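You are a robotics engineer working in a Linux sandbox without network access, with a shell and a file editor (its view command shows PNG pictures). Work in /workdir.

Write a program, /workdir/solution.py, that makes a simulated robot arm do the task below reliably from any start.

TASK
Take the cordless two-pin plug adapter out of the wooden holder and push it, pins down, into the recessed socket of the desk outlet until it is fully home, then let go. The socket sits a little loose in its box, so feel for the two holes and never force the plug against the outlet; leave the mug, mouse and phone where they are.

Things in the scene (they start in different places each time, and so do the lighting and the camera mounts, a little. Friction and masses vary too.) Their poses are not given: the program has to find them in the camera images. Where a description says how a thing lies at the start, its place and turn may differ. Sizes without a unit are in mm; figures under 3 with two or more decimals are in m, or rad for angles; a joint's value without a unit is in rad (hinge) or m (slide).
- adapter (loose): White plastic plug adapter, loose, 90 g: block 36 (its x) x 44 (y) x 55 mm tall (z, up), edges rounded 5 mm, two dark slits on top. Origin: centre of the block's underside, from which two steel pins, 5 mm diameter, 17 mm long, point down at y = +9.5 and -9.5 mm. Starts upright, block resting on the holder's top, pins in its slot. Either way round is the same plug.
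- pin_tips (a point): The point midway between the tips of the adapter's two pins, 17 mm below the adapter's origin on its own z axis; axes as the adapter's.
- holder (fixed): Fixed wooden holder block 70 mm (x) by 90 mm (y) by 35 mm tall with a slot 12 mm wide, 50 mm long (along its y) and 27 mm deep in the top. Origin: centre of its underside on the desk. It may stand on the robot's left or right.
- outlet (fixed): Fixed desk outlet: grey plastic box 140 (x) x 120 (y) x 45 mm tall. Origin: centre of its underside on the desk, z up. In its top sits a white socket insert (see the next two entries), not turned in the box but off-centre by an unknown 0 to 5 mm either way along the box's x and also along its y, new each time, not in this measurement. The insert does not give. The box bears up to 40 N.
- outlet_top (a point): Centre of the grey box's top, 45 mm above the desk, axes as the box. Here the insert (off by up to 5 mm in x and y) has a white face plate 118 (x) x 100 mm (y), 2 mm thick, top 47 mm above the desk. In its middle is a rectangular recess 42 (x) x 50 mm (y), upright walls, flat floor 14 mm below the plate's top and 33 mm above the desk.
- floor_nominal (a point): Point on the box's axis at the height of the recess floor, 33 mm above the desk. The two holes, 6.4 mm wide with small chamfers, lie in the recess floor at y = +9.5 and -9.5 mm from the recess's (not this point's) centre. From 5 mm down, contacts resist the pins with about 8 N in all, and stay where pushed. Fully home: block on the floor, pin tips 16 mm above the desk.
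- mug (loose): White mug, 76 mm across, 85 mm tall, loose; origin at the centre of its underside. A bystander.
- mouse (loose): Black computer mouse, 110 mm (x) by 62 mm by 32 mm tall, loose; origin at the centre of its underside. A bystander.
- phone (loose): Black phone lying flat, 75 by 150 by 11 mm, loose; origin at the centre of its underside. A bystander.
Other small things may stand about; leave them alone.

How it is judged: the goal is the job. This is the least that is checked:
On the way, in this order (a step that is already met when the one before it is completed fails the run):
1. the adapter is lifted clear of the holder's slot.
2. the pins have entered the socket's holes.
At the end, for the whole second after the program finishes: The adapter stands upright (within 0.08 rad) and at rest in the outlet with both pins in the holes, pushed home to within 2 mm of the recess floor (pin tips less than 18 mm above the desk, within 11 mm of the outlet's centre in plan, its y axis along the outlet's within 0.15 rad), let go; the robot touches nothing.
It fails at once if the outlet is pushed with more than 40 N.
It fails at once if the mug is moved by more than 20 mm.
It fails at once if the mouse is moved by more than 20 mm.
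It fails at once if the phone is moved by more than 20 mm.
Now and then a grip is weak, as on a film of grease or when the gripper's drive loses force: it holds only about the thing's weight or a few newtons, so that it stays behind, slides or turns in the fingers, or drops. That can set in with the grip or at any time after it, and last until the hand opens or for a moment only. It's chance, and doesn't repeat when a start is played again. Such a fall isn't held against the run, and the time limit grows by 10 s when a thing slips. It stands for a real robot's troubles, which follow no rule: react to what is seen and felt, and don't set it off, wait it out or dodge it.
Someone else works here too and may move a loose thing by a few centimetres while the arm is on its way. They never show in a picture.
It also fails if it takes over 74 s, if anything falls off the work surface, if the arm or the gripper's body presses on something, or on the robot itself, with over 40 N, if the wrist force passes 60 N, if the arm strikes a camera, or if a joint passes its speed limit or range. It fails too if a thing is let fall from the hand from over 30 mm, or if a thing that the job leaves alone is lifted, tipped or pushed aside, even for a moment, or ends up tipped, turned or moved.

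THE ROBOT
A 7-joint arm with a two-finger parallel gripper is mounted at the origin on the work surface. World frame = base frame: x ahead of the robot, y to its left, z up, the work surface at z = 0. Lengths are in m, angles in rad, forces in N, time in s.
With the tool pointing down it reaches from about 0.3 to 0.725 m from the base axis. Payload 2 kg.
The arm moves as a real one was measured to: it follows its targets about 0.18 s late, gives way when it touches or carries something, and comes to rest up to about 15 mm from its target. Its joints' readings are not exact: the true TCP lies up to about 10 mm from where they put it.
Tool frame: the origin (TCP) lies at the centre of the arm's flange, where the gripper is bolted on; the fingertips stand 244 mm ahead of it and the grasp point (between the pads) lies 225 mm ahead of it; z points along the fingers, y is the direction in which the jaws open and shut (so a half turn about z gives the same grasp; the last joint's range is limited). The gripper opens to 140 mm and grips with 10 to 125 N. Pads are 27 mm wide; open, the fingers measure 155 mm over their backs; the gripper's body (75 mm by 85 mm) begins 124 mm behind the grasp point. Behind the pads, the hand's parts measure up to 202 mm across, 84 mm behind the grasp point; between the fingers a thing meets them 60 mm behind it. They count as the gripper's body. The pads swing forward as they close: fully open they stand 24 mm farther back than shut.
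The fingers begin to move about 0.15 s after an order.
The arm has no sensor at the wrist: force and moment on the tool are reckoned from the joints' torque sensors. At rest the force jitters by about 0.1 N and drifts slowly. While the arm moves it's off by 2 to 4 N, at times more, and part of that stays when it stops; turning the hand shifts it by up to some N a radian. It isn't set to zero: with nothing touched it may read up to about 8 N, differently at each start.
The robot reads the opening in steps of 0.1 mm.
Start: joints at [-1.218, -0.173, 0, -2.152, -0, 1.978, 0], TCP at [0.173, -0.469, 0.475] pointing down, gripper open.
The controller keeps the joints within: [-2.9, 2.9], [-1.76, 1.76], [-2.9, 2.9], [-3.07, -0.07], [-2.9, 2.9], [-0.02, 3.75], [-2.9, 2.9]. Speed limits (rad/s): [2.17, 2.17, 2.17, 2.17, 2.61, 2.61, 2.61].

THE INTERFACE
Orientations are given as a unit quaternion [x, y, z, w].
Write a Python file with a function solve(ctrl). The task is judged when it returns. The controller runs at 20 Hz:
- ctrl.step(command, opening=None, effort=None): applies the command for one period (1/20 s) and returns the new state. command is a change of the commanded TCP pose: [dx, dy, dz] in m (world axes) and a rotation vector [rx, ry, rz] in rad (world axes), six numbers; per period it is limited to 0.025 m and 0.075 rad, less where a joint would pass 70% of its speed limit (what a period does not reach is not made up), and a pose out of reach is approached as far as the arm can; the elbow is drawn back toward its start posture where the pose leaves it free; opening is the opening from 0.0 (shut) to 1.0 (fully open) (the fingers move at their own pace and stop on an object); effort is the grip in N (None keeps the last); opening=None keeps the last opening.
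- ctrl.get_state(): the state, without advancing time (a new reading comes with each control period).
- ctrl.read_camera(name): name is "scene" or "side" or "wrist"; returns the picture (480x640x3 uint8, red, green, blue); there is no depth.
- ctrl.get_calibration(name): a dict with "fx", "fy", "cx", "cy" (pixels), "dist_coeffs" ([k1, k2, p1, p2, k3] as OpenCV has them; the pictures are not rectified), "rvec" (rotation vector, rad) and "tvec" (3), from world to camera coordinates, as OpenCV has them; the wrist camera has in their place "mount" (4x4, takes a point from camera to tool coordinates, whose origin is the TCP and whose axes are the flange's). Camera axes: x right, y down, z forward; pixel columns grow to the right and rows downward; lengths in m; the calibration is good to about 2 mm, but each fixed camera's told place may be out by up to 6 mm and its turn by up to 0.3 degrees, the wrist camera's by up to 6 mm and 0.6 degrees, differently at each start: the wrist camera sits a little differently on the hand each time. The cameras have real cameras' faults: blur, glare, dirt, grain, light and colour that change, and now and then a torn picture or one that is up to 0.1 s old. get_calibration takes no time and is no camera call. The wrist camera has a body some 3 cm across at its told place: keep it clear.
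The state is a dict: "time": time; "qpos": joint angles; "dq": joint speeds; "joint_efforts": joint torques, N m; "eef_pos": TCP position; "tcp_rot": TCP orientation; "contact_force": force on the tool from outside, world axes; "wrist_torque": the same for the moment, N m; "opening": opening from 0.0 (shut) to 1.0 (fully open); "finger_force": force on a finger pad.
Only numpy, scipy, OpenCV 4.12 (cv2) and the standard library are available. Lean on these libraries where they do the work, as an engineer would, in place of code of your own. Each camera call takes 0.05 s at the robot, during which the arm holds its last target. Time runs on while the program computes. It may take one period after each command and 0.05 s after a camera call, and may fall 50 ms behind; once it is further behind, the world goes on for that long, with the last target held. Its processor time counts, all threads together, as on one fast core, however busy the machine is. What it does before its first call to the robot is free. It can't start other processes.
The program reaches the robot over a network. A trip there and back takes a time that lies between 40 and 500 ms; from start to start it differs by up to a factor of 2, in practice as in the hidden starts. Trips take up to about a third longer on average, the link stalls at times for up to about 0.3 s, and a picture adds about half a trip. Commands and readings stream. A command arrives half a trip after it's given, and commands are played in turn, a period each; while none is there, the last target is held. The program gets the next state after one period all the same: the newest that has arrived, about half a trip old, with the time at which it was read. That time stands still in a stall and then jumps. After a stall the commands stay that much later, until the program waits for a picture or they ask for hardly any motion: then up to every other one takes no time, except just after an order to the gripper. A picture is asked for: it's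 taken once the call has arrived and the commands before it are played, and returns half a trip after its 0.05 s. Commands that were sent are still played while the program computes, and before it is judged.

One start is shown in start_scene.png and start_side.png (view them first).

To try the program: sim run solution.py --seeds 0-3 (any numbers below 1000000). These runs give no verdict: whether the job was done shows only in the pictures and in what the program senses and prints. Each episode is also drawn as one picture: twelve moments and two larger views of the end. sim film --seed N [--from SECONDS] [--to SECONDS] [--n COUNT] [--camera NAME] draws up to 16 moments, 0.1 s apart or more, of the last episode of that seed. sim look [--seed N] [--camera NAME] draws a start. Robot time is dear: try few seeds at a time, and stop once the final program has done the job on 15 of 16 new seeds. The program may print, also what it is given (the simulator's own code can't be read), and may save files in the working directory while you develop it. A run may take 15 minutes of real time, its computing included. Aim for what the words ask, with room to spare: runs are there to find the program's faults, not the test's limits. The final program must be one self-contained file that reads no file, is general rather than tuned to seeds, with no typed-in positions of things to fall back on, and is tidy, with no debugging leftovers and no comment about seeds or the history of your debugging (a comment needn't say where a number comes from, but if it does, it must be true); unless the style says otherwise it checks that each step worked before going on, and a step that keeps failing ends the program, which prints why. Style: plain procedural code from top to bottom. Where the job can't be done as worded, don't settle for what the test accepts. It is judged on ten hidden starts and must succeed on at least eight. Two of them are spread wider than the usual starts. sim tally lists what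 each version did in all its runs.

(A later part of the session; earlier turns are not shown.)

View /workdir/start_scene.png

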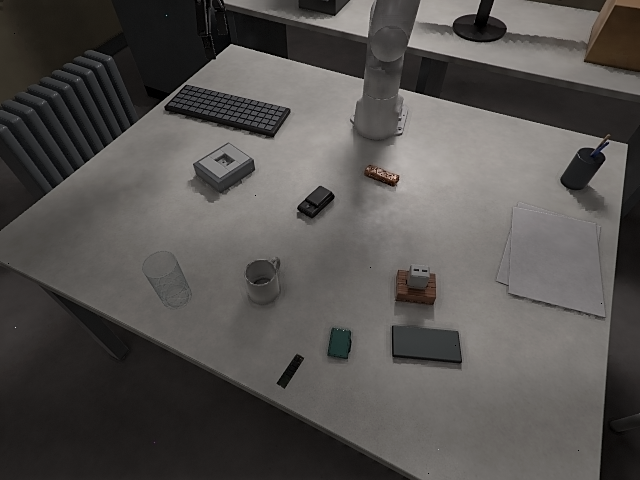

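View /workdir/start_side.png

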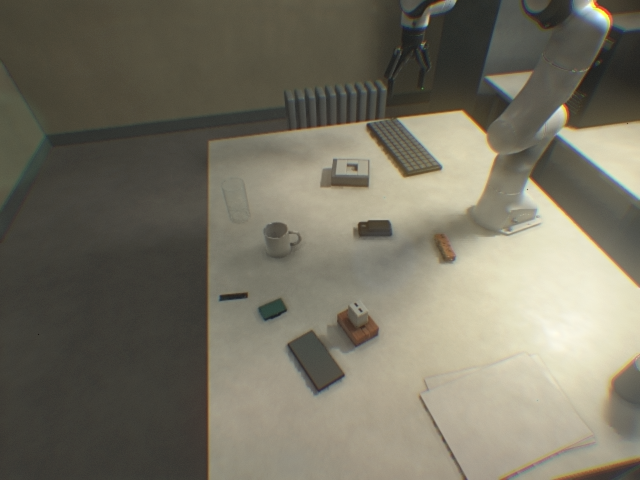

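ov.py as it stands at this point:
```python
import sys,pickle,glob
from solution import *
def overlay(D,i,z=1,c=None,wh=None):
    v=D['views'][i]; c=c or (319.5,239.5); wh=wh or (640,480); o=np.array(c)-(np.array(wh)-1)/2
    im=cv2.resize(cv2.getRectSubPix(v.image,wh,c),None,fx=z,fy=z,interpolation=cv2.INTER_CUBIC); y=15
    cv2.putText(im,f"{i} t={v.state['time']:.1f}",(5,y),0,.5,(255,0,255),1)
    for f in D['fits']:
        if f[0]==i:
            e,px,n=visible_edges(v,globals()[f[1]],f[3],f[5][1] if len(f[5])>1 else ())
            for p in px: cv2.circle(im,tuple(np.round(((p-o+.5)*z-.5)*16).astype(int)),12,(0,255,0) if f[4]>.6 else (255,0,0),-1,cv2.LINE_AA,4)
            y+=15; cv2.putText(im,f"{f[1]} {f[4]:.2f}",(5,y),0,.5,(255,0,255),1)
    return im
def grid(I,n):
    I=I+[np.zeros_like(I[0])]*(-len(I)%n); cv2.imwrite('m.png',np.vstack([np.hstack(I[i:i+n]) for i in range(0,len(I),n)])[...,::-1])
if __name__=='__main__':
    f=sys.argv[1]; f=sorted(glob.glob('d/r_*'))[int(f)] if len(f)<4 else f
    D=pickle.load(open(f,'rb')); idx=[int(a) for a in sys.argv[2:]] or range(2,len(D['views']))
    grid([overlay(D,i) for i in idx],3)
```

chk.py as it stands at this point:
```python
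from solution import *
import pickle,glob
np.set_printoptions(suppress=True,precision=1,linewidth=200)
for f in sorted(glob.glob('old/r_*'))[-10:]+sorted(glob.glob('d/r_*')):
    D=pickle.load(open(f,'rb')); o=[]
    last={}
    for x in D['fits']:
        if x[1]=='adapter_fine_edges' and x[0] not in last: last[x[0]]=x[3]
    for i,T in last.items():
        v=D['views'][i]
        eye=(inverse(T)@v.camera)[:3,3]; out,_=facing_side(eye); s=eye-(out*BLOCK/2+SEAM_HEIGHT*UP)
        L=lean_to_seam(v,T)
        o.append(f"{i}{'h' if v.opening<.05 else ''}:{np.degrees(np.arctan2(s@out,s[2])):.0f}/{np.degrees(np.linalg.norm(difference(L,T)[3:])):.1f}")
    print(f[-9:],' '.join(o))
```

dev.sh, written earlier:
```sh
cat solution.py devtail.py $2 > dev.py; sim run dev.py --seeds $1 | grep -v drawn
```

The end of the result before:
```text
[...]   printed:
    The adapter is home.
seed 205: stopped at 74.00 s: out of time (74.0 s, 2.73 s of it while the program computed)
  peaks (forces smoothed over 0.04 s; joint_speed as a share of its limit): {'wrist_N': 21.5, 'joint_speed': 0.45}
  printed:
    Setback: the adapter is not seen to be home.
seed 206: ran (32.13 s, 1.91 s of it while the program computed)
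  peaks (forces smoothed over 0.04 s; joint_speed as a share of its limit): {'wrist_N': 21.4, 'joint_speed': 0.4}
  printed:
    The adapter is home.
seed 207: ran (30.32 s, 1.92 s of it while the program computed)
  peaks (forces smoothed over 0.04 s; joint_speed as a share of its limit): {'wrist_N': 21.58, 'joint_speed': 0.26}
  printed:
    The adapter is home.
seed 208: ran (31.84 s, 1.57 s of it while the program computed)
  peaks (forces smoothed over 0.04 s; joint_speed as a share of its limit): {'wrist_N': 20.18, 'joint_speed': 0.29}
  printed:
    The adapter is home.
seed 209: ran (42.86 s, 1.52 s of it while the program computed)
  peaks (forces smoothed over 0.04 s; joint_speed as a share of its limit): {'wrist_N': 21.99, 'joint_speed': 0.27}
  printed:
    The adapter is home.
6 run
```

```bash
cd /workdir && ls pics | tail -8; sim film --seed 205 --from 20 --to 60 --n 16 --camera wrist
```

```text
film_70_209.png
look_1.png
look_2.png
look_3.png
look_4.png
look_5.png
look_6.png
look_7.png
picture: /workdir/pics/part_0_205.png
```

View /workdir/pics/part_0_205.png

View /workdir/pics/film_70_205.png

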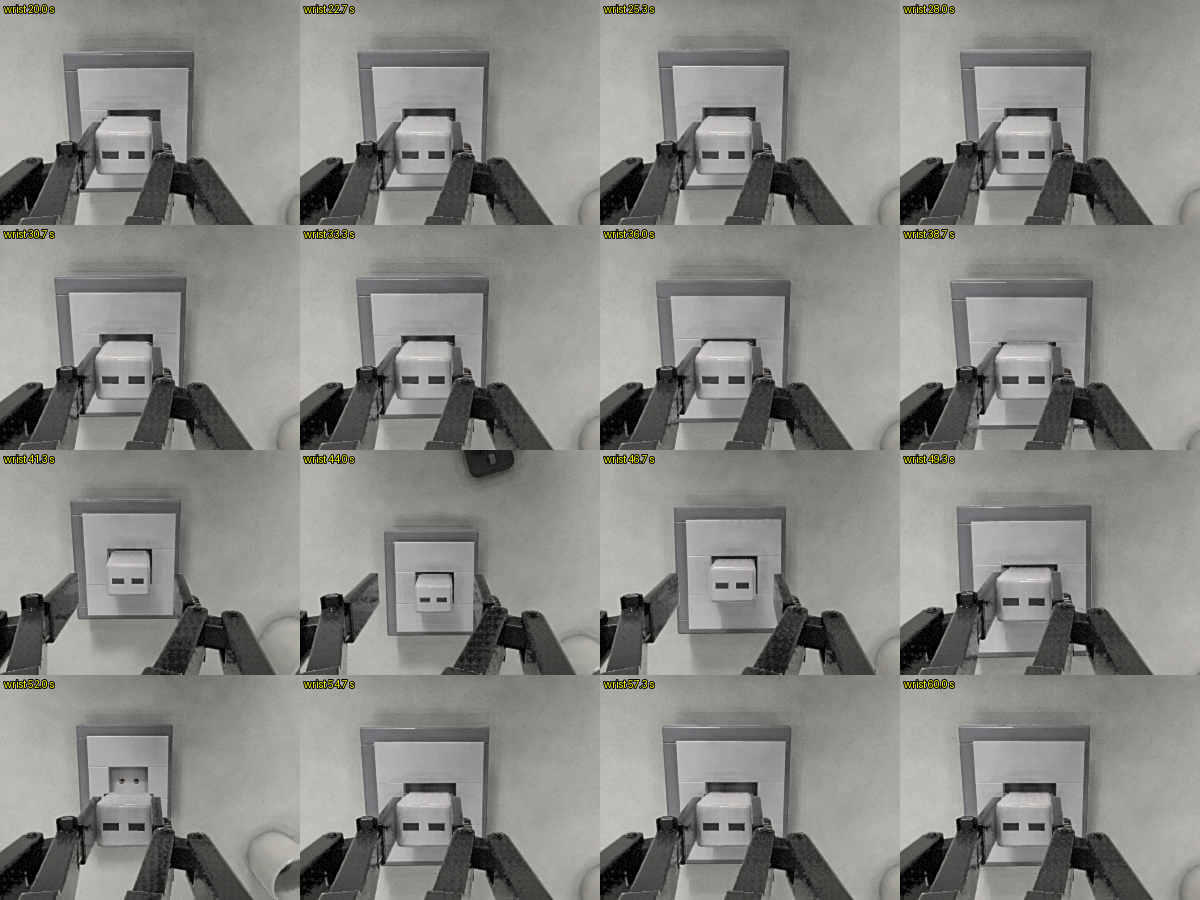

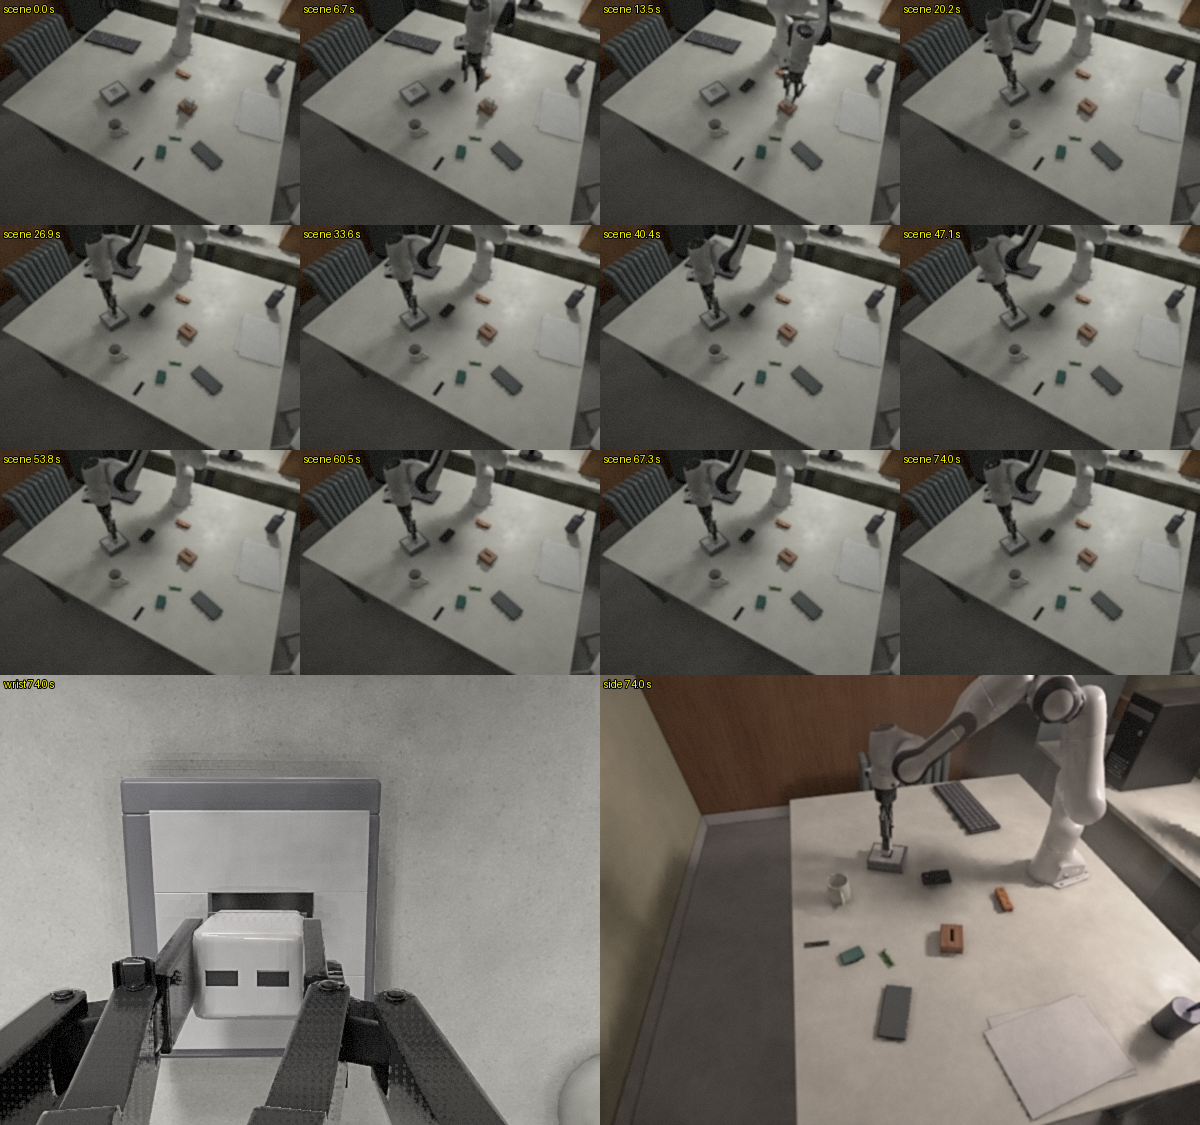

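```bash
cd /workdir && mkdir -p drop2 && mv d/r_* drop2/; sh dev.sh 205; sh dev.sh 209
```

```text
seed 205: ran (42.57 s, 1.68 s of it while the program computed)
  peaks (forces smoothed over 0.04 s; joint_speed as a share of its limit): {'wrist_N': 22.31, 'joint_speed': 0.2}
  printed:
    d/r_1799219321_1500.pk
      0.2-  4.3 survey [ 578.99 -201.2    39.86   -0.48   -1.01  -23.73]
      4.3-  7.3 survey [464.61 223.29   4.13  -0.13  -0.11 -18.27]
      7.3-  7.5 find_adapter in socket [-278.8   348.06    8.66    0.82    1.45    5.75]
      7.5-  7.5 choose_grip [463.83 229.72  40.69   0.24   0.5  -18.  ] [   0.   -0.  266. -180.    0.    0.]
      7.5- 12.5 grasp [ -1.88   3.79 265.91 180.    -0.44   0.18]
     12.5- 13.7 lift [ -1.9    3.79 265.97 180.    -0.49   0.19]
     13.7- 17.0 carry 
     17.0- 17.2 look_at_both held [ -1.9    3.79 265.97 180.    -0.49   0.19] tips [-3.05 -2.67 91.91]
     20.4- 20.5 look_at_both held [ -1.9    3.79 265.97 180.    -0.49   0.19] tips [ 1.04 -3.26  2.86]
     21.6- 23.6 touch tips [ 0.61  0.54 -1.26] F [1.53 1.25 2.01]
     24.9- 25.1 look_at_both held [ -1.9    3.79 265.97 180.    -0.49   0.19] tips [1.34 0.24 4.54]
     27.0- 29.0 touch tips [-0.3  -1.55 -1.1 ] F [1.15 0.93 2.11]
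     30.1- 30.2 look_at_both held [ -1.9    3.79 265.97 180.    -0.49   0.19] tips [0.42 2.6  2.77]
     30.2- 32.1 touch tips [-0.31  2.18 -1.24] F [ 0.74 -0.63  1.73]
     33.4- 33.5 look_at_both held [ -1.9    3.79 265.97 180.    -0.49   0.19] tips [-1.92  0.98  2.93]
     33.5- 35.4 touch tips [-2.24  0.02 -5.71] F [ 2.69 -0.56 -1.78]
     35.4- 35.6 look_at_both held [ -1.9    3.79 265.97 180.    -0.49   0.19] tips [-2.17 -0.2  -5.63]
     35.6- 38.7 push_home tips [ -3.    -0.06 -17.8 ] F [ 0.25  0.36 20.91]
    The adapter is home.
    shares 2so1.00 2so1.00 3ho0.86 3ho0.87 4ad0.99 4ad0.99 5ad0.87 5ad0.87 6ad0.85 6ad0.83 7ad0.78 8ad0.78 9ad0.77 9so1.00 10ad0.79 10so0.97 11ad0.80 11so0.96 12ad0.81 12so1.00 13ad0.81 13so0.98 14ad0.86 14so0.96 15so1.00
1 run
seed 209: ran (34.51 s, 1.41 s of it while the program computed)
  peaks (forces smoothed over 0.04 s; joint_speed as a share of its limit): {'wrist_N': 20.59, 'joint_speed': 0.27}
  printed:
    d/r_1799219431_2024.pk
      0.3-  5.5 survey [473.69 254.26  39.51  -0.76  -0.91  12.02]
      5.5-  9.2 survey [ 557.52 -196.6     6.54   -0.1    -0.01  -27.9 ]
      9.2-  9.4 find_adapter in socket [  -8.7  -455.06   -4.96   -0.48    0.61  -39.97]
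      9.4-  9.4 choose_grip [ 559.96 -192.66   40.43   -0.47   -0.58  -27.95] [   0.   -0.  266. -180.    0.    0.]
      9.4- 15.4 grasp [  -0.55    2.06  266.29 -179.99    0.43   -0.28]
     15.4- 16.8 lift [  -0.51    2.06  266.31 -179.99    0.45   -0.29]
     16.8- 20.2 carry 
     20.2- 20.5 look_at_both held [  -0.51    2.06  266.31 -179.99    0.45   -0.29] tips [-5.91 -3.23 92.76]
     23.6- 23.8 look_at_both held [  -0.51    2.06  266.31 -179.99    0.45   -0.29] tips [ 0.15 -2.49  3.3 ]
     25.8- 27.4 touch tips [-0.12  0.14 -3.94] F [-1.98 -1.31 -5.61]
     27.4- 27.8 look_at_both held [  -0.51    2.06  266.31 -179.99    0.45   -0.29] tips [-0.02 -0.26 -4.04]
     27.8- 30.7 push_home tips [ -0.55  -0.31 -17.54] F [-5.49 -1.76 15.65]
    The adapter is home.
    shares 2so0.98 2so0.98 3ho0.94 3ho0.96 4ad0.92 4ad0.92 5ad0.93 5ad0.98 6ad0.99 6ad0.91 7ad0.90 8ad0.90 9ad0.93 9so0.99 10ad0.92 10so0.94 11ad0.91 11so0.99 12so0.99
1 run
```

```bash
cd /workdir && cat > chk.py <<'E'
from ov import *
np.set_printoptions(suppress=True,precision=2,linewidth=200)
def six(T): return np.r_[T[:3,3]*1000,Rotation.from_matrix(T[:3,:3]).as_euler('xyz',degrees=True)]
D=pickle.load(open('d/r_1799219321_1500.pk','rb'))
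S=None
for f in D['fits']:
    v=D['views'][f[0]]
    if f[1]=='socket_edges': S=f[3]
    print(f[0],f[1],round(f[4],2),six(f[3]),six(inverse(v.flange)@f[3]), six(inverse(S)@f[3]))
print(D['views'][5].calibration)
def ov(i,names,c,wh,z):
    E=dict(D); E['fits']=[f for f in D['fits'] if f[1] in names]
    return overlay(E,i,z,c,wh)
grid([ov(i,n,(250,275),(200,200),3) for i,n in [(4,['adapter_fine_edges']),(8,['adapter_fine_edges']),(10,['adapter_fine_edges','socket_edges']),(4,[]),(8,[]),(10,[])]],3)
E
python3 chk.py
```

View /workdir/m.png

```text
2 socket_edges 1.0 [ 578.99 -201.2    39.86   -0.48   -1.01  -23.73] [  5.91  15.75 369.46 179.09   0.53   1.45] [ 0. -0.  0. -0.  0. -0.]
2 socket_edges 1.0 [ 578.99 -201.2    39.86   -0.49   -1.01  -23.74] [  5.91  15.75 369.46 179.08   0.53   1.45] [ 0.  0.  0. -0.  0. -0.]
3 holder_edges 0.86 [464.57 223.4    4.49  -0.12  -0.14 -18.31] [   9.69    1.72  406.25 -179.5     0.47   -3.24] [-276.23  342.88  -27.59    0.46    0.82    5.43]
3 holder_edges 0.87 [464.61 223.29   4.13  -0.13  -0.11 -18.27] [   9.76    1.81  406.61 -179.51    0.44   -3.28] [-276.16  342.79  -27.96    0.45    0.84    5.47]
4 adapter_edges 0.99 [465.21 229.    38.76   0.12  -0.51 -17.99] [   7.46   -3.75  372.08 -179.3     0.86   -3.66] [-277.3   347.97    6.74    0.71    0.45    5.75]
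4 adapter_edges 0.99 [465.21 229.02  38.77   0.14  -0.5  -17.97] [   7.45   -3.77  372.07 -179.28    0.86   -3.68] [-277.3   347.98    6.75    0.72    0.45    5.77]
4 slit_edges 1.0 [465.25 228.97  38.53   0.12  -0.51 -18.02] [   7.51   -3.74  372.31 -179.3     0.86   -3.63] [-277.25  347.96    6.51    0.7     0.45    5.72]
4 adapter_fine_edges 0.83 [463.83 229.72  40.69   0.24   0.5  -18.  ] [   5.9    -3.89  370.15 -179.18   -0.15   -3.66] [-278.82  348.05    8.7     0.83    1.45    5.75]
5 adapter_edges 0.87 [462.77 231.81  40.27   0.52   0.25 -17.71] [   1.24    0.88  318.14 -179.76    1.21   -1.98] [-280.63  349.54    8.33    1.11    1.2     6.04]
5 adapter_edges 0.87 [462.73 231.82  40.31   0.51   0.28 -17.7 ] [   1.2     0.88  318.1  -179.77    1.18   -1.98] [-280.67  349.53    8.37    1.1     1.23    6.05]
5 slit_edges 1.0 [462.82 231.77  40.04   0.52   0.26 -17.73] [   1.31    0.9   318.37 -179.77    1.21   -1.95] [-280.58  349.53    8.09    1.11    1.21    6.02]
5 adapter_fine_edges 0.8 [462.19 232.22  40.82   0.7    0.78 -17.68] [   0.54    0.69  317.61 -179.58    0.69   -2.01] [-281.32  349.68    8.89    1.3     1.73    6.08]
6 adapter_edges 0.85 [461.14 233.17  40.84   0.77   0.89 -17.61] [  -0.87    0.82  264.96 -179.87    0.18   -0.33] [-282.67  350.13    8.94    1.37    1.83    6.14]
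6 adapter_edges 0.83 [461.45 232.79  40.43   0.53   0.62 -17.72] [ -0.45   1.09 265.35 179.88   0.45  -0.23] [-282.24  349.91    8.52    1.12    1.57    6.03]
6 slit_edges 1.0 [461.12 233.18  40.88   0.77   0.89 -17.61] [  -0.89    0.82  264.91 -179.88    0.18   -0.33] [-282.69  350.13    8.98    1.37    1.84    6.14]
6 adapter_fine_edges 0.8 [460.81 233.29  41.     0.77   1.18 -17.63] [  -1.22    0.81  264.8  -179.87   -0.11   -0.31] [-283.01  350.1     9.11    1.37    2.13    6.12]
7 adapter_edges 0.78 [462.21 229.91  40.65   0.71   0.17 -18.11] [ -0.35   3.89 267.05 180.     0.65   0.13] [-280.38  347.58    8.68    1.29    1.13    5.64]
7 slit_edges 1.0 [461.92 230.06  41.44   0.71   0.17 -18.12] [ -0.68   3.83 266.26 180.     0.65   0.14] [-280.69  347.59    9.48    1.29    1.13    5.63]
7 adapter_fine_edges 0.73 [460.8  230.46  41.81   0.71   1.27 -18.14] [ -1.88   3.79 265.91 180.    -0.44   0.18] [-281.87  347.5     9.87    1.29    2.22    5.62]
8 adapter_edges 0.78 [460.72 228.19  74.68   0.72   0.31 -18.05] [ -1.09   3.85 266.7  180.     0.03   0.15] [-280.45  345.12   42.7     1.3     1.27    5.7 ]
8 slit_edges 1.0 [460.5  228.3   75.24   0.72   0.32 -18.07] [ -1.34   3.81 266.15 180.     0.03   0.17] [-280.69  345.11   43.27    1.3     1.27    5.68]
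8 adapter_fine_edges 0.74 [459.97 228.48  75.42   0.72   0.83 -18.09] [ -1.9    3.79 265.97 180.    -0.49   0.19] [-281.24  345.07   43.45    1.3     1.79    5.66]
9 adapter_edges 0.77 [ 574.4  -200.23  148.46   -1.3    -1.98  -24.99] [ -1.31   3.77 266.28 180.     0.07   0.53] [ -2.68  -1.88 108.66  -0.84  -0.96  -1.26]
9 slit_edges 1.0 [ 574.13 -200.03  149.16   -1.3    -1.98  -24.98] [ -1.61   3.72 265.58 179.99   0.07   0.52] [ -2.99  -1.81 109.36  -0.84  -0.96  -1.25]
9 adapter_fine_edges 0.75 [ 573.82 -199.88  149.21   -1.3    -1.65  -24.96] [ -1.95   3.71 265.51 180.    -0.26   0.49] [ -3.34  -1.8  109.42  -0.84  -0.64  -1.23]
9 socket_edges 1.0 [ 578.99 -199.95   39.9    -0.1    -0.77  -23.75] [  -0.85   -0.88  374.84 -178.76   -1.12   -0.74] [-0. -0.  0. -0.  0. -0.]
10 adapter_edges 0.79 [ 579.54 -200.82   59.37   -0.35   -1.39  -24.22] [ -1.12   3.78 266.38 180.     0.25   0.55] [ 1.12 -0.61 19.46 -0.26 -0.62 -0.47]
10 slit_edges 1.0 [ 579.26 -200.64   60.11   -0.36   -1.38  -24.21] [ -1.43   3.73 265.63 180.     0.25   0.54] [ 0.8  -0.56 20.2  -0.26 -0.62 -0.45]
10 adapter_fine_edges 0.74 [ 578.68 -200.35   60.33   -0.35   -0.82  -24.22] [ -2.07   3.7  265.4  180.    -0.32   0.55] [ 0.16 -0.53 20.43 -0.26 -0.05 -0.47]
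10 socket_edges 0.97 [ 579.34 -197.29   39.91    0.38   -0.83  -23.48] [  -3.1     0.5   285.78 -179.26   -0.31   -0.19] [-0.  0. -0.  0.  0.  0.]
11 adapter_edges 0.8 [ 580.99 -198.19   60.95    0.5    -1.7   -23.81] [ -1.04   3.79 266.45 180.     0.29   0.59] [ 2.17 -0.03 21.01  0.12 -0.87 -0.33]
11 slit_edges 1.0 [ 580.68 -198.01   61.73    0.5    -1.7   -23.8 ] [ -1.37   3.73 265.66 180.     0.29   0.58] [ 1.83  0.02 21.8   0.12 -0.87 -0.32]
11 adapter_fine_edges 0.82 [ 580.08 -197.72   61.95    0.5    -1.11  -23.8 ] [ -2.03   3.7  265.43 180.    -0.3    0.58] [ 1.17  0.05 22.03  0.12 -0.28 -0.32]
11 socket_edges 0.96 [ 579.25 -197.5    39.85    0.66   -0.8   -23.46] [  -3.43    4.01  287.5  -179.83   -0.61    0.25] [ 0.  0. -0.  0.  0.  0.]
12 adapter_edges 0.81 [ 581.19 -195.67   59.18    0.8    -1.64  -23.96] [ -0.95   3.79 266.49 180.     0.37   0.58] [ 1.32  2.67 19.29  0.14 -0.85 -0.5 ]
12 slit_edges 1.0 [ 580.87 -195.49   60.01    0.8    -1.64  -23.95] [ -1.3    3.73 265.65 180.     0.37   0.57] [ 0.96  2.72 20.12  0.14 -0.85 -0.49]
12 adapter_fine_edges 0.77 [ 580.11 -195.13   60.29    0.8    -0.91  -23.95] [ -2.13   3.7  265.35 180.    -0.37   0.57] [ 0.13  2.76 20.41  0.14 -0.11 -0.49]
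12 socket_edges 1.0 [ 579.24 -197.38   39.87    0.67   -0.75  -23.4 ] [ -2.49   6.4  285.73 179.88  -0.54   0.03] [0. 0. 0. 0. 0. 0.]
13 adapter_edges 0.81 [ 578.37 -196.33   59.25    0.71   -1.38  -24.  ] [ -1.02   3.79 266.48 180.     0.3    0.59] [-0.96  0.85 19.38  0.03 -0.64 -0.59]
13 slit_edges 1.0 [ 578.05 -196.15   60.07    0.71   -1.38  -23.98] [ -1.37   3.73 265.65 180.     0.29   0.56] [-1.32  0.9  20.21  0.03 -0.64 -0.57]
13 adapter_fine_edges 0.75 [ 577.39 -195.83   60.31    0.71   -0.73  -23.97] [ -2.1    3.7  265.4  180.    -0.36   0.57] [-2.05  0.93 20.46  0.03  0.01 -0.57]
13 socket_edges 0.98 [ 579.22 -197.53   39.83    0.48   -0.84  -23.46] [ -0.14   4.78 285.9  179.78  -0.25   0.05] [ 0.  0. -0.  0.  0. -0.]
14 adapter_edges 0.86 [ 575.63 -195.94   51.97    0.53    0.35  -23.82] [ -3.45   3.66 264.98 179.99  -1.59   0.58] [-3.75  0.13 12.19  0.04  1.19 -0.37]
14 slit_edges 1.0 [ 575.75 -196.03   51.64    0.53    0.35  -23.83] [ -3.32   3.69 265.31 179.99  -1.59   0.58] [-3.61  0.09 11.87  0.04  1.19 -0.38]
14 adapter_fine_edges 0.75 [ 576.9  -196.57   51.13    0.53   -0.73  -23.83] [ -2.06   3.75 265.84 179.99  -0.51   0.58] [-2.35  0.05 11.34  0.04  0.11 -0.37]
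14 socket_edges 0.96 [ 579.28 -197.29   39.67    0.24   -0.89  -23.48] [  0.17   3.57 277.36 179.7   -0.35   0.23] [-0. -0. -0. -0.  0.  0.]
15 socket_edges 1.0 [ 578.84 -199.08   39.7    -0.45   -1.09  -23.61] [ -2.37   6.48 336.49 179.23  -0.61   0.37] [0. 0. 0. 0. 0. 0.]
15 slit_edges 1.0 [ 579.58 -199.68   39.3    -0.45   -1.09  -23.45] [ -1.46   6.74 336.92 179.23  -0.61   0.21] [ 0.91 -0.25 -0.42 -0.    0.    0.16]
{'fx': 601.4, 'fy': 601.4, 'cx': 327.4, 'cy': 242.9, 'dist_coeffs': array([0.03, 0.  , 0.  , 0.  , 0.  ]), 'mount': array([[ 0.  ,  0.97,  0.23, -0.08],
       [-1.  ,  0.  , -0.  , -0.02],
       [-0.  , -0.23,  0.97,  0.02],
       [ 0.  ,  0.  ,  0.  ,  1.  ]])}
```

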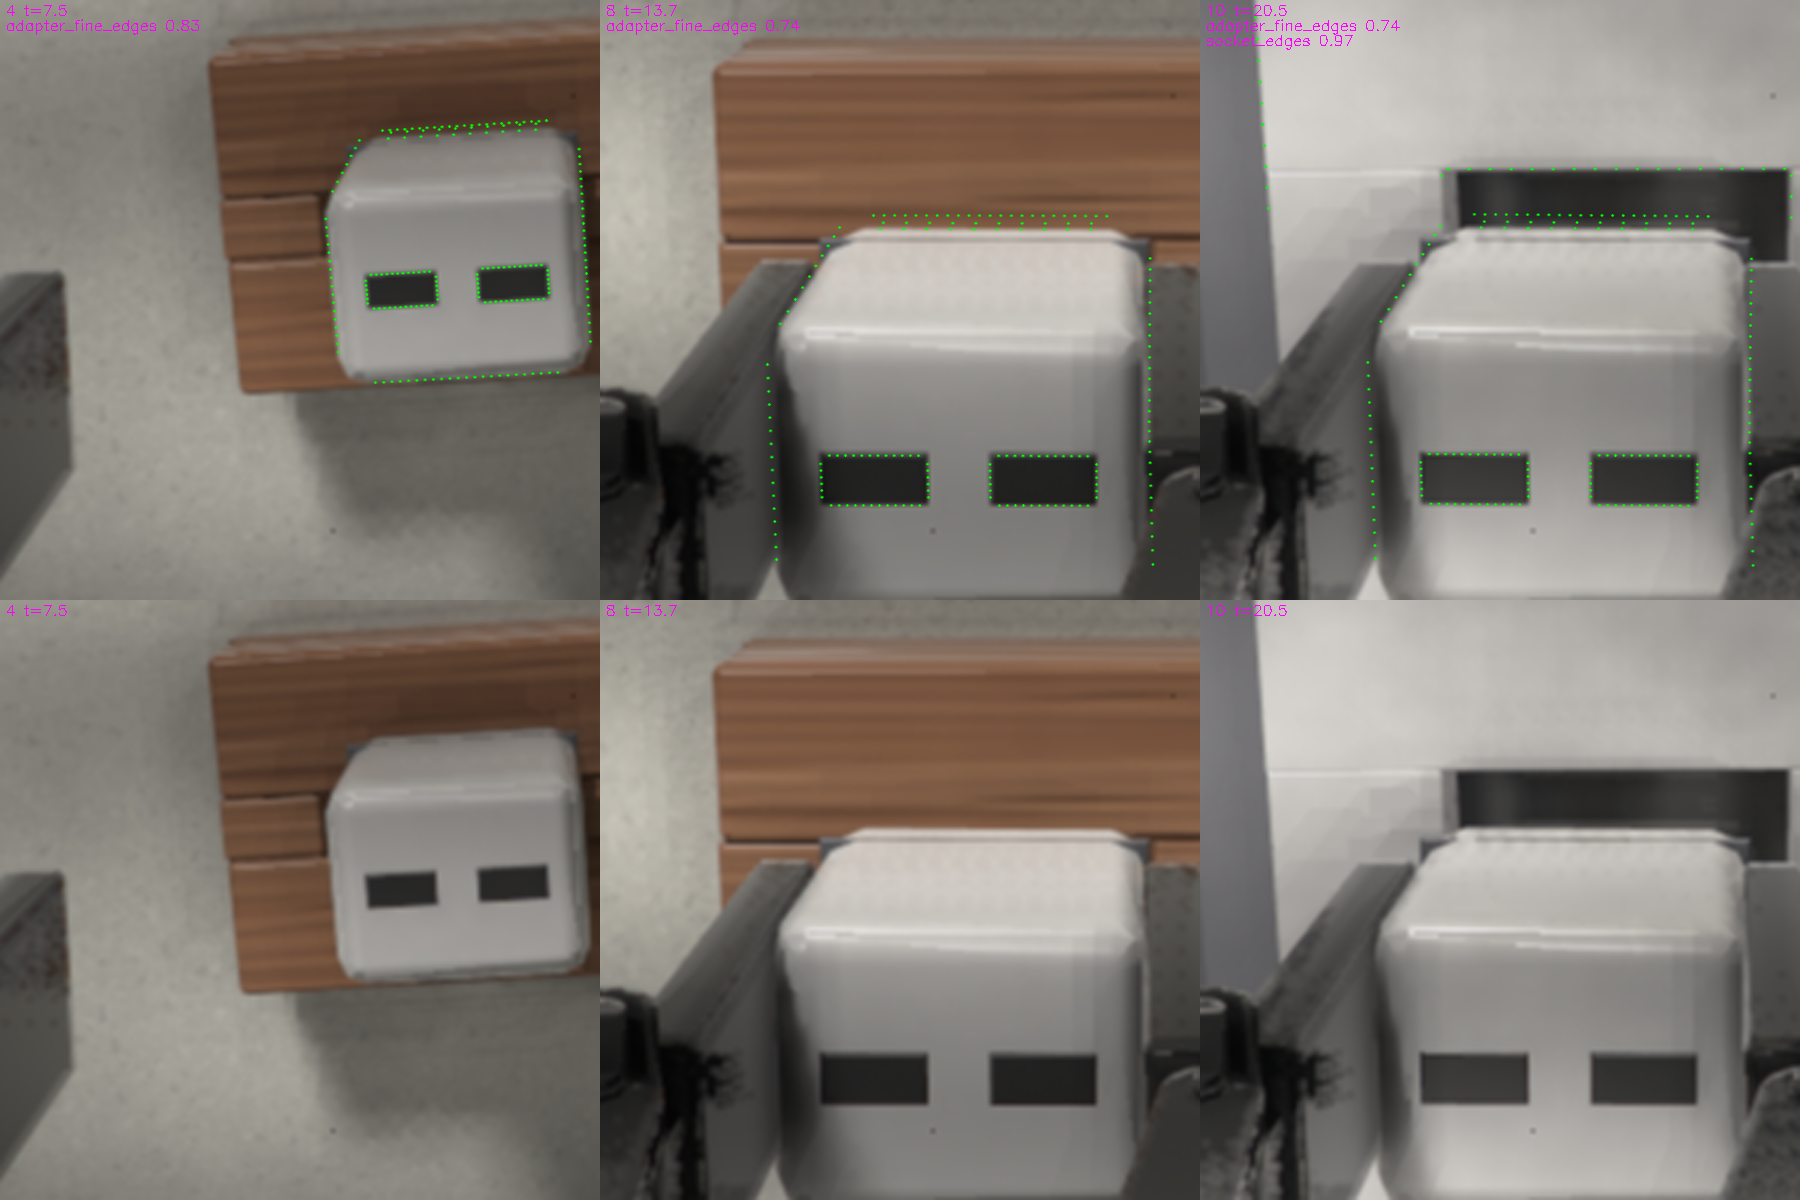

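```bash
cd /workdir && ls old drop drop2 tilt | head -70; cat > chk.py <<'E'
from ov import *
np.set_printoptions(suppress=True,precision=2,linewidth=200)
ims=[]
for fn in sorted(glob.glob('old/r_*'))+sorted(glob.glob('d/r_*')):
    D=pickle.load(open(fn,'rb'))
    if 'fits' not in D or not D['fits']: continue
    L=D['log']; V=D['views']
    hv=[v for v in V if v.name=='wrist' and .04<v.opening<.05]
    if len(hv)<4: continue
    F=[f for f in D['fits'] if f[1]=='adapter_fine_edges']
    if not F: print(fn,'nofine'); continue
    S=[f for f in D['fits'] if f[1]=='socket_edges' and f[0]<=hv[-1].idx][-1][3]
    late=[l[2] for l in L if l[2]['time']>hv[-1].state['time'] and l[2]['opening']<.35]
    if not late: continue
    end=flange(min(late,key=lambda s:s['eef_pos'][2]))
    v=hv[1]; T=[f for f in F if f[0]==v.idx][0][3]
    def tips(T): return (inverse(S)@end@inverse(v.flange)@T@PIN_TIPS)[:3,3]*1e3
    A=T
    for _ in range(3): A=refine_pose(v,adapter_edges,A,(.001,.1))[0]
    print(fn[-12:],v.idx,'seam',tips(T),'outline',tips(A))
    c=project(v,transform(T,np.array([-.018,0,.02])))
    ims.append(cv2.resize(cv2.getRectSubPix(v.image,(150,60),tuple(c)),None,fx=4,fy=4,interpolation=cv2.INTER_CUBIC))
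grid(ims,3)
E
python3 chk.py
```

View /workdir/m.png

```text
drop:
r_1799216732_310.pk
r_1799216830_1549.pk
r_1799216830_1893.pk
r_1799216830_3073.pk
r_1799216830_3152.pk
r_1799217129_1893.pk
r_1799217129_3073.pk
r_1799217129_3152.pk
r_1799217130_702.pk
r_1799217388_1893.pk
r_1799217388_3073.pk
r_1799217388_3152.pk
r_1799217388_702.pk
r_1799217736_1893.pk
r_1799217736_3073.pk
r_1799217736_3152.pk
r_1799217736_702.pk
r_1799218234_1632.pk
r_1799218234_1888.pk
r_1799218234_2650.pk

drop2:
r_1799218661_1632.pk
r_1799218661_1888.pk
r_1799218661_2650.pk

old:
r_1799216100.06.pk
r_1799216179.46.pk
r_1799216179.60.pk
r_1799216179.86.pk
r_1799216519.52251.pk
r_1799216519.52325.pk
r_1799216519.52687.pk
r_1799216566.48264.pk
r_1799216570.98608.pk
r_1799217986_2585.pk
r_1799217986_3513.pk
r_1799217986_3802.pk
r_1799217986_943.pk
r_1799218037_517.pk
r_1799218040_1026.pk
r_1799218048_366.pk
r_1799218089_2496.pk

tilt:
r_1799218453_4722.pk
r_1799218453_704.pk
Traceback (most recent call last):
  File "/workdir/chk.py", line 8, in <module>
    hv=[v for v in V if v.name=='wrist' and .04<v.opening<.05]
                                                ^^^^^^^^^
AttributeError: 'types.SimpleNamespace' object has no attribute 'opening'
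```

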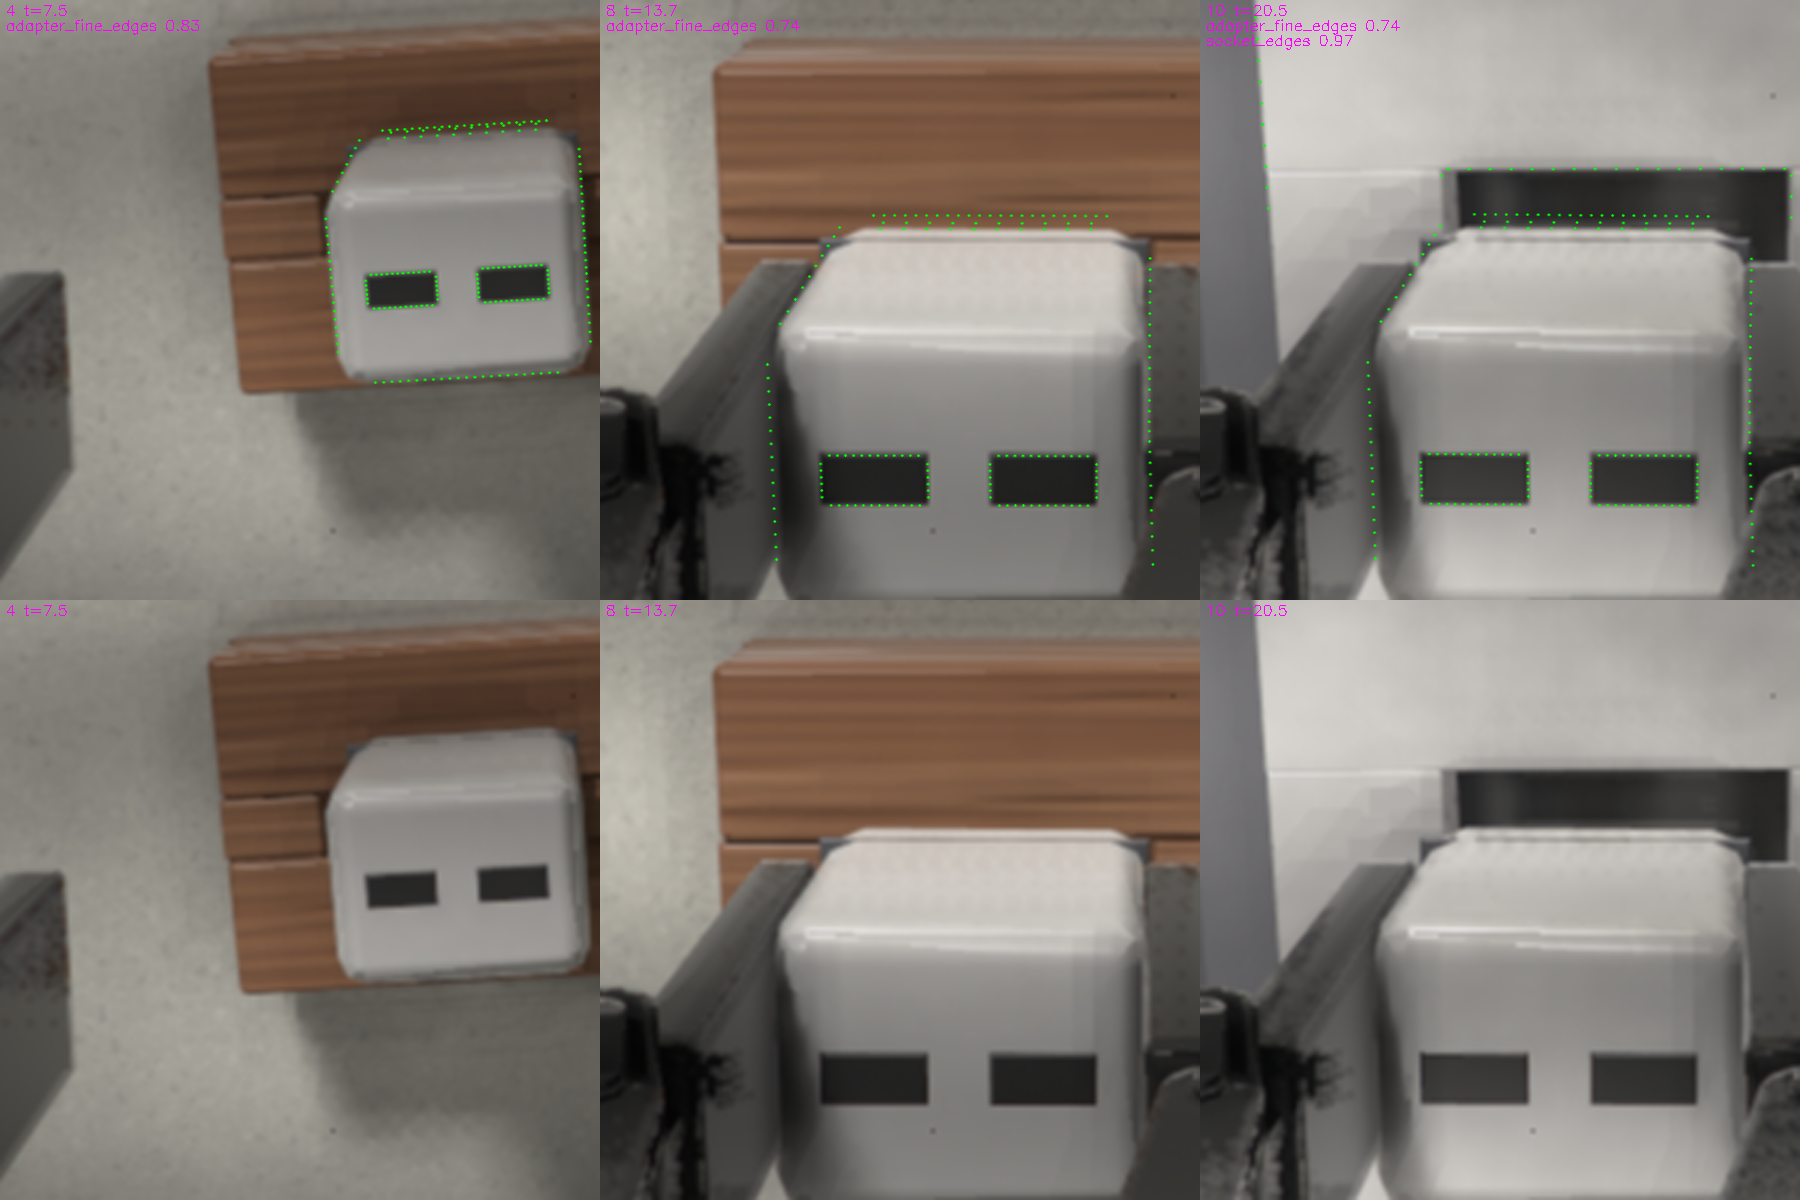

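```bash
cd /workdir && cat > cases.py <<'E'
from ov import *
np.set_printoptions(suppress=True,precision=2,linewidth=200)
def cases():
  for fn in sorted(glob.glob('old/r_*'))+sorted(glob.glob('d/r_*')):
    D=pickle.load(open(fn,'rb'))
    L=D['log']; V=D['views']
    for v in V: v.opening=v.state['opening']*STROKE
    hv=[v for v in V if v.name=='wrist' and .04<v.opening<.05]
    if len(hv)<4: continue
    F=[f for f in D['fits'] if f[1].startswith('adapter')]
    Sf=[f for f in D['fits'] if f[1]=='socket_edges' and f[0]<=hv[-1].idx][-1]
    late=[l[2] for l in L if l[2]['time']>hv[-1].state['time'] and l[2]['opening']<.35]
    if not late: continue
    end=flange(min(late,key=lambda s:s['eef_pos'][2]))
    yield fn[-12:],D,hv,F,inverse(Sf[3])@end
E
cat > chk.py <<'E'
from cases import *
ims=[]
for n,D,hv,F,E in cases():
    v=hv[1]; T=[f for f in F if f[0]==v.idx][-1][3]
    def tips(T): return (E@inverse(v.flange)@T@PIN_TIPS)[:3,3]*1e3
    A=T
    for _ in range(3): A=refine_pose(v,adapter_edges,A,(.001,.1))[0]
    B=refine_pose(v,adapter_fine_edges,A,(.001,.015),reaches=(2,1.5))[0]
    print(n,v.idx,len(hv),'as run',tips(T),'outline',tips(A),'then seam',tips(B))
    c=project(v,transform(T,np.array([-.018,0,.02])))
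    ims.append(cv2.resize(cv2.getRectSubPix(v.image,(150,60),tuple(c)),None,fx=4,fy=4,interpolation=cv2.INTER_CUBIC))
grid(ims,3)
E
python3 chk.py
```

View /workdir/m.png

```text
216100.06.pk 8 6 as run [  0.23  -0.41 -19.97] outline [ -0.46  -0.26 -17.65] then seam [  0.07  -0.25 -17.59]
216179.46.pk 8 6 as run [  0.33  -0.28 -20.32] outline [ -0.58  -0.07 -16.89] then seam [ -0.03  -0.08 -16.92]
216179.60.pk 8 6 as run [  0.86   0.71 -21.86] outline [ -0.37   0.79 -17.11] then seam [  0.15   0.78 -17.22]
519.52251.pk 8 5 as run [ -0.65  -1.13 -17.78] outline [ -0.75  -1.11 -17.55] then seam [ -0.21  -1.13 -17.68]
519.52325.pk 8 5 as run [ -0.9   -0.1  -17.88] outline [ -0.99  -0.09 -17.68] then seam [ -0.44  -0.1  -17.71]
519.52687.pk 8 5 as run [ -0.66  -0.66 -17.61] outline [ -0.77  -0.64 -17.29] then seam [ -0.34  -0.63 -17.3 ]
566.48264.pk 8 5 as run [ -0.67  -0.45 -17.98] outline [ -0.73  -0.44 -17.85] then seam [ -0.11  -0.44 -17.82]
570.98608.pk 8 5 as run [ -0.52   0.48 -18.22] outline [ -0.6    0.49 -18.02] then seam [ -0.11   0.48 -18.05]
7986_2585.pk 11 11 as run [ -2.49  -1.15 -16.04] outline [ -2.83  -1.17 -16.08] then seam [ -2.49  -1.17 -16.03]
7986_3513.pk 8 5 as run [ -0.1    0.08 -17.89] outline [ -0.53   0.08 -17.92] then seam [ -0.1    0.09 -17.89]
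7986_3802.pk 8 5 as run [ -0.42  -0.49 -18.44] outline [ -0.99  -0.5  -18.51] then seam [ -0.43  -0.5  -18.46]
17986_943.pk 8 5 as run [ -1.22  -0.79 -13.18] outline [ -1.91  -0.79 -13.12] then seam [ -1.22  -0.79 -13.2 ]
18037_517.pk 8 5 as run [ -0.41   0.08 -18.17] outline [ -0.98   0.08 -18.17] then seam [ -0.42   0.08 -18.18]
8040_1026.pk 8 5 as run [  0.09   0.49 -18.15] outline [ -0.3    0.49 -18.12] then seam [  0.09   0.49 -18.16]
18048_366.pk 8 7 as run [ -0.02   0.87 -17.89] outline [ -0.54   0.87 -17.81] then seam [ -0.02   0.86 -17.91]
8089_2496.pk 8 9 as run [  0.92   1.05 -16.95] outline [  0.37   1.05 -16.92] then seam [  0.92   1.04 -16.96]
9321_1500.pk 8 8 as run [ -3.02  -0.07 -17.82] outline [  0.04  -0.18 -19.04] then seam [  0.75  -0.23 -19.87]
9431_2024.pk 8 5 as run [ -0.57  -0.33 -17.58] outline [ -1.29  -0.31 -17.56] then seam [ -0.58  -0.31 -17.59]
```

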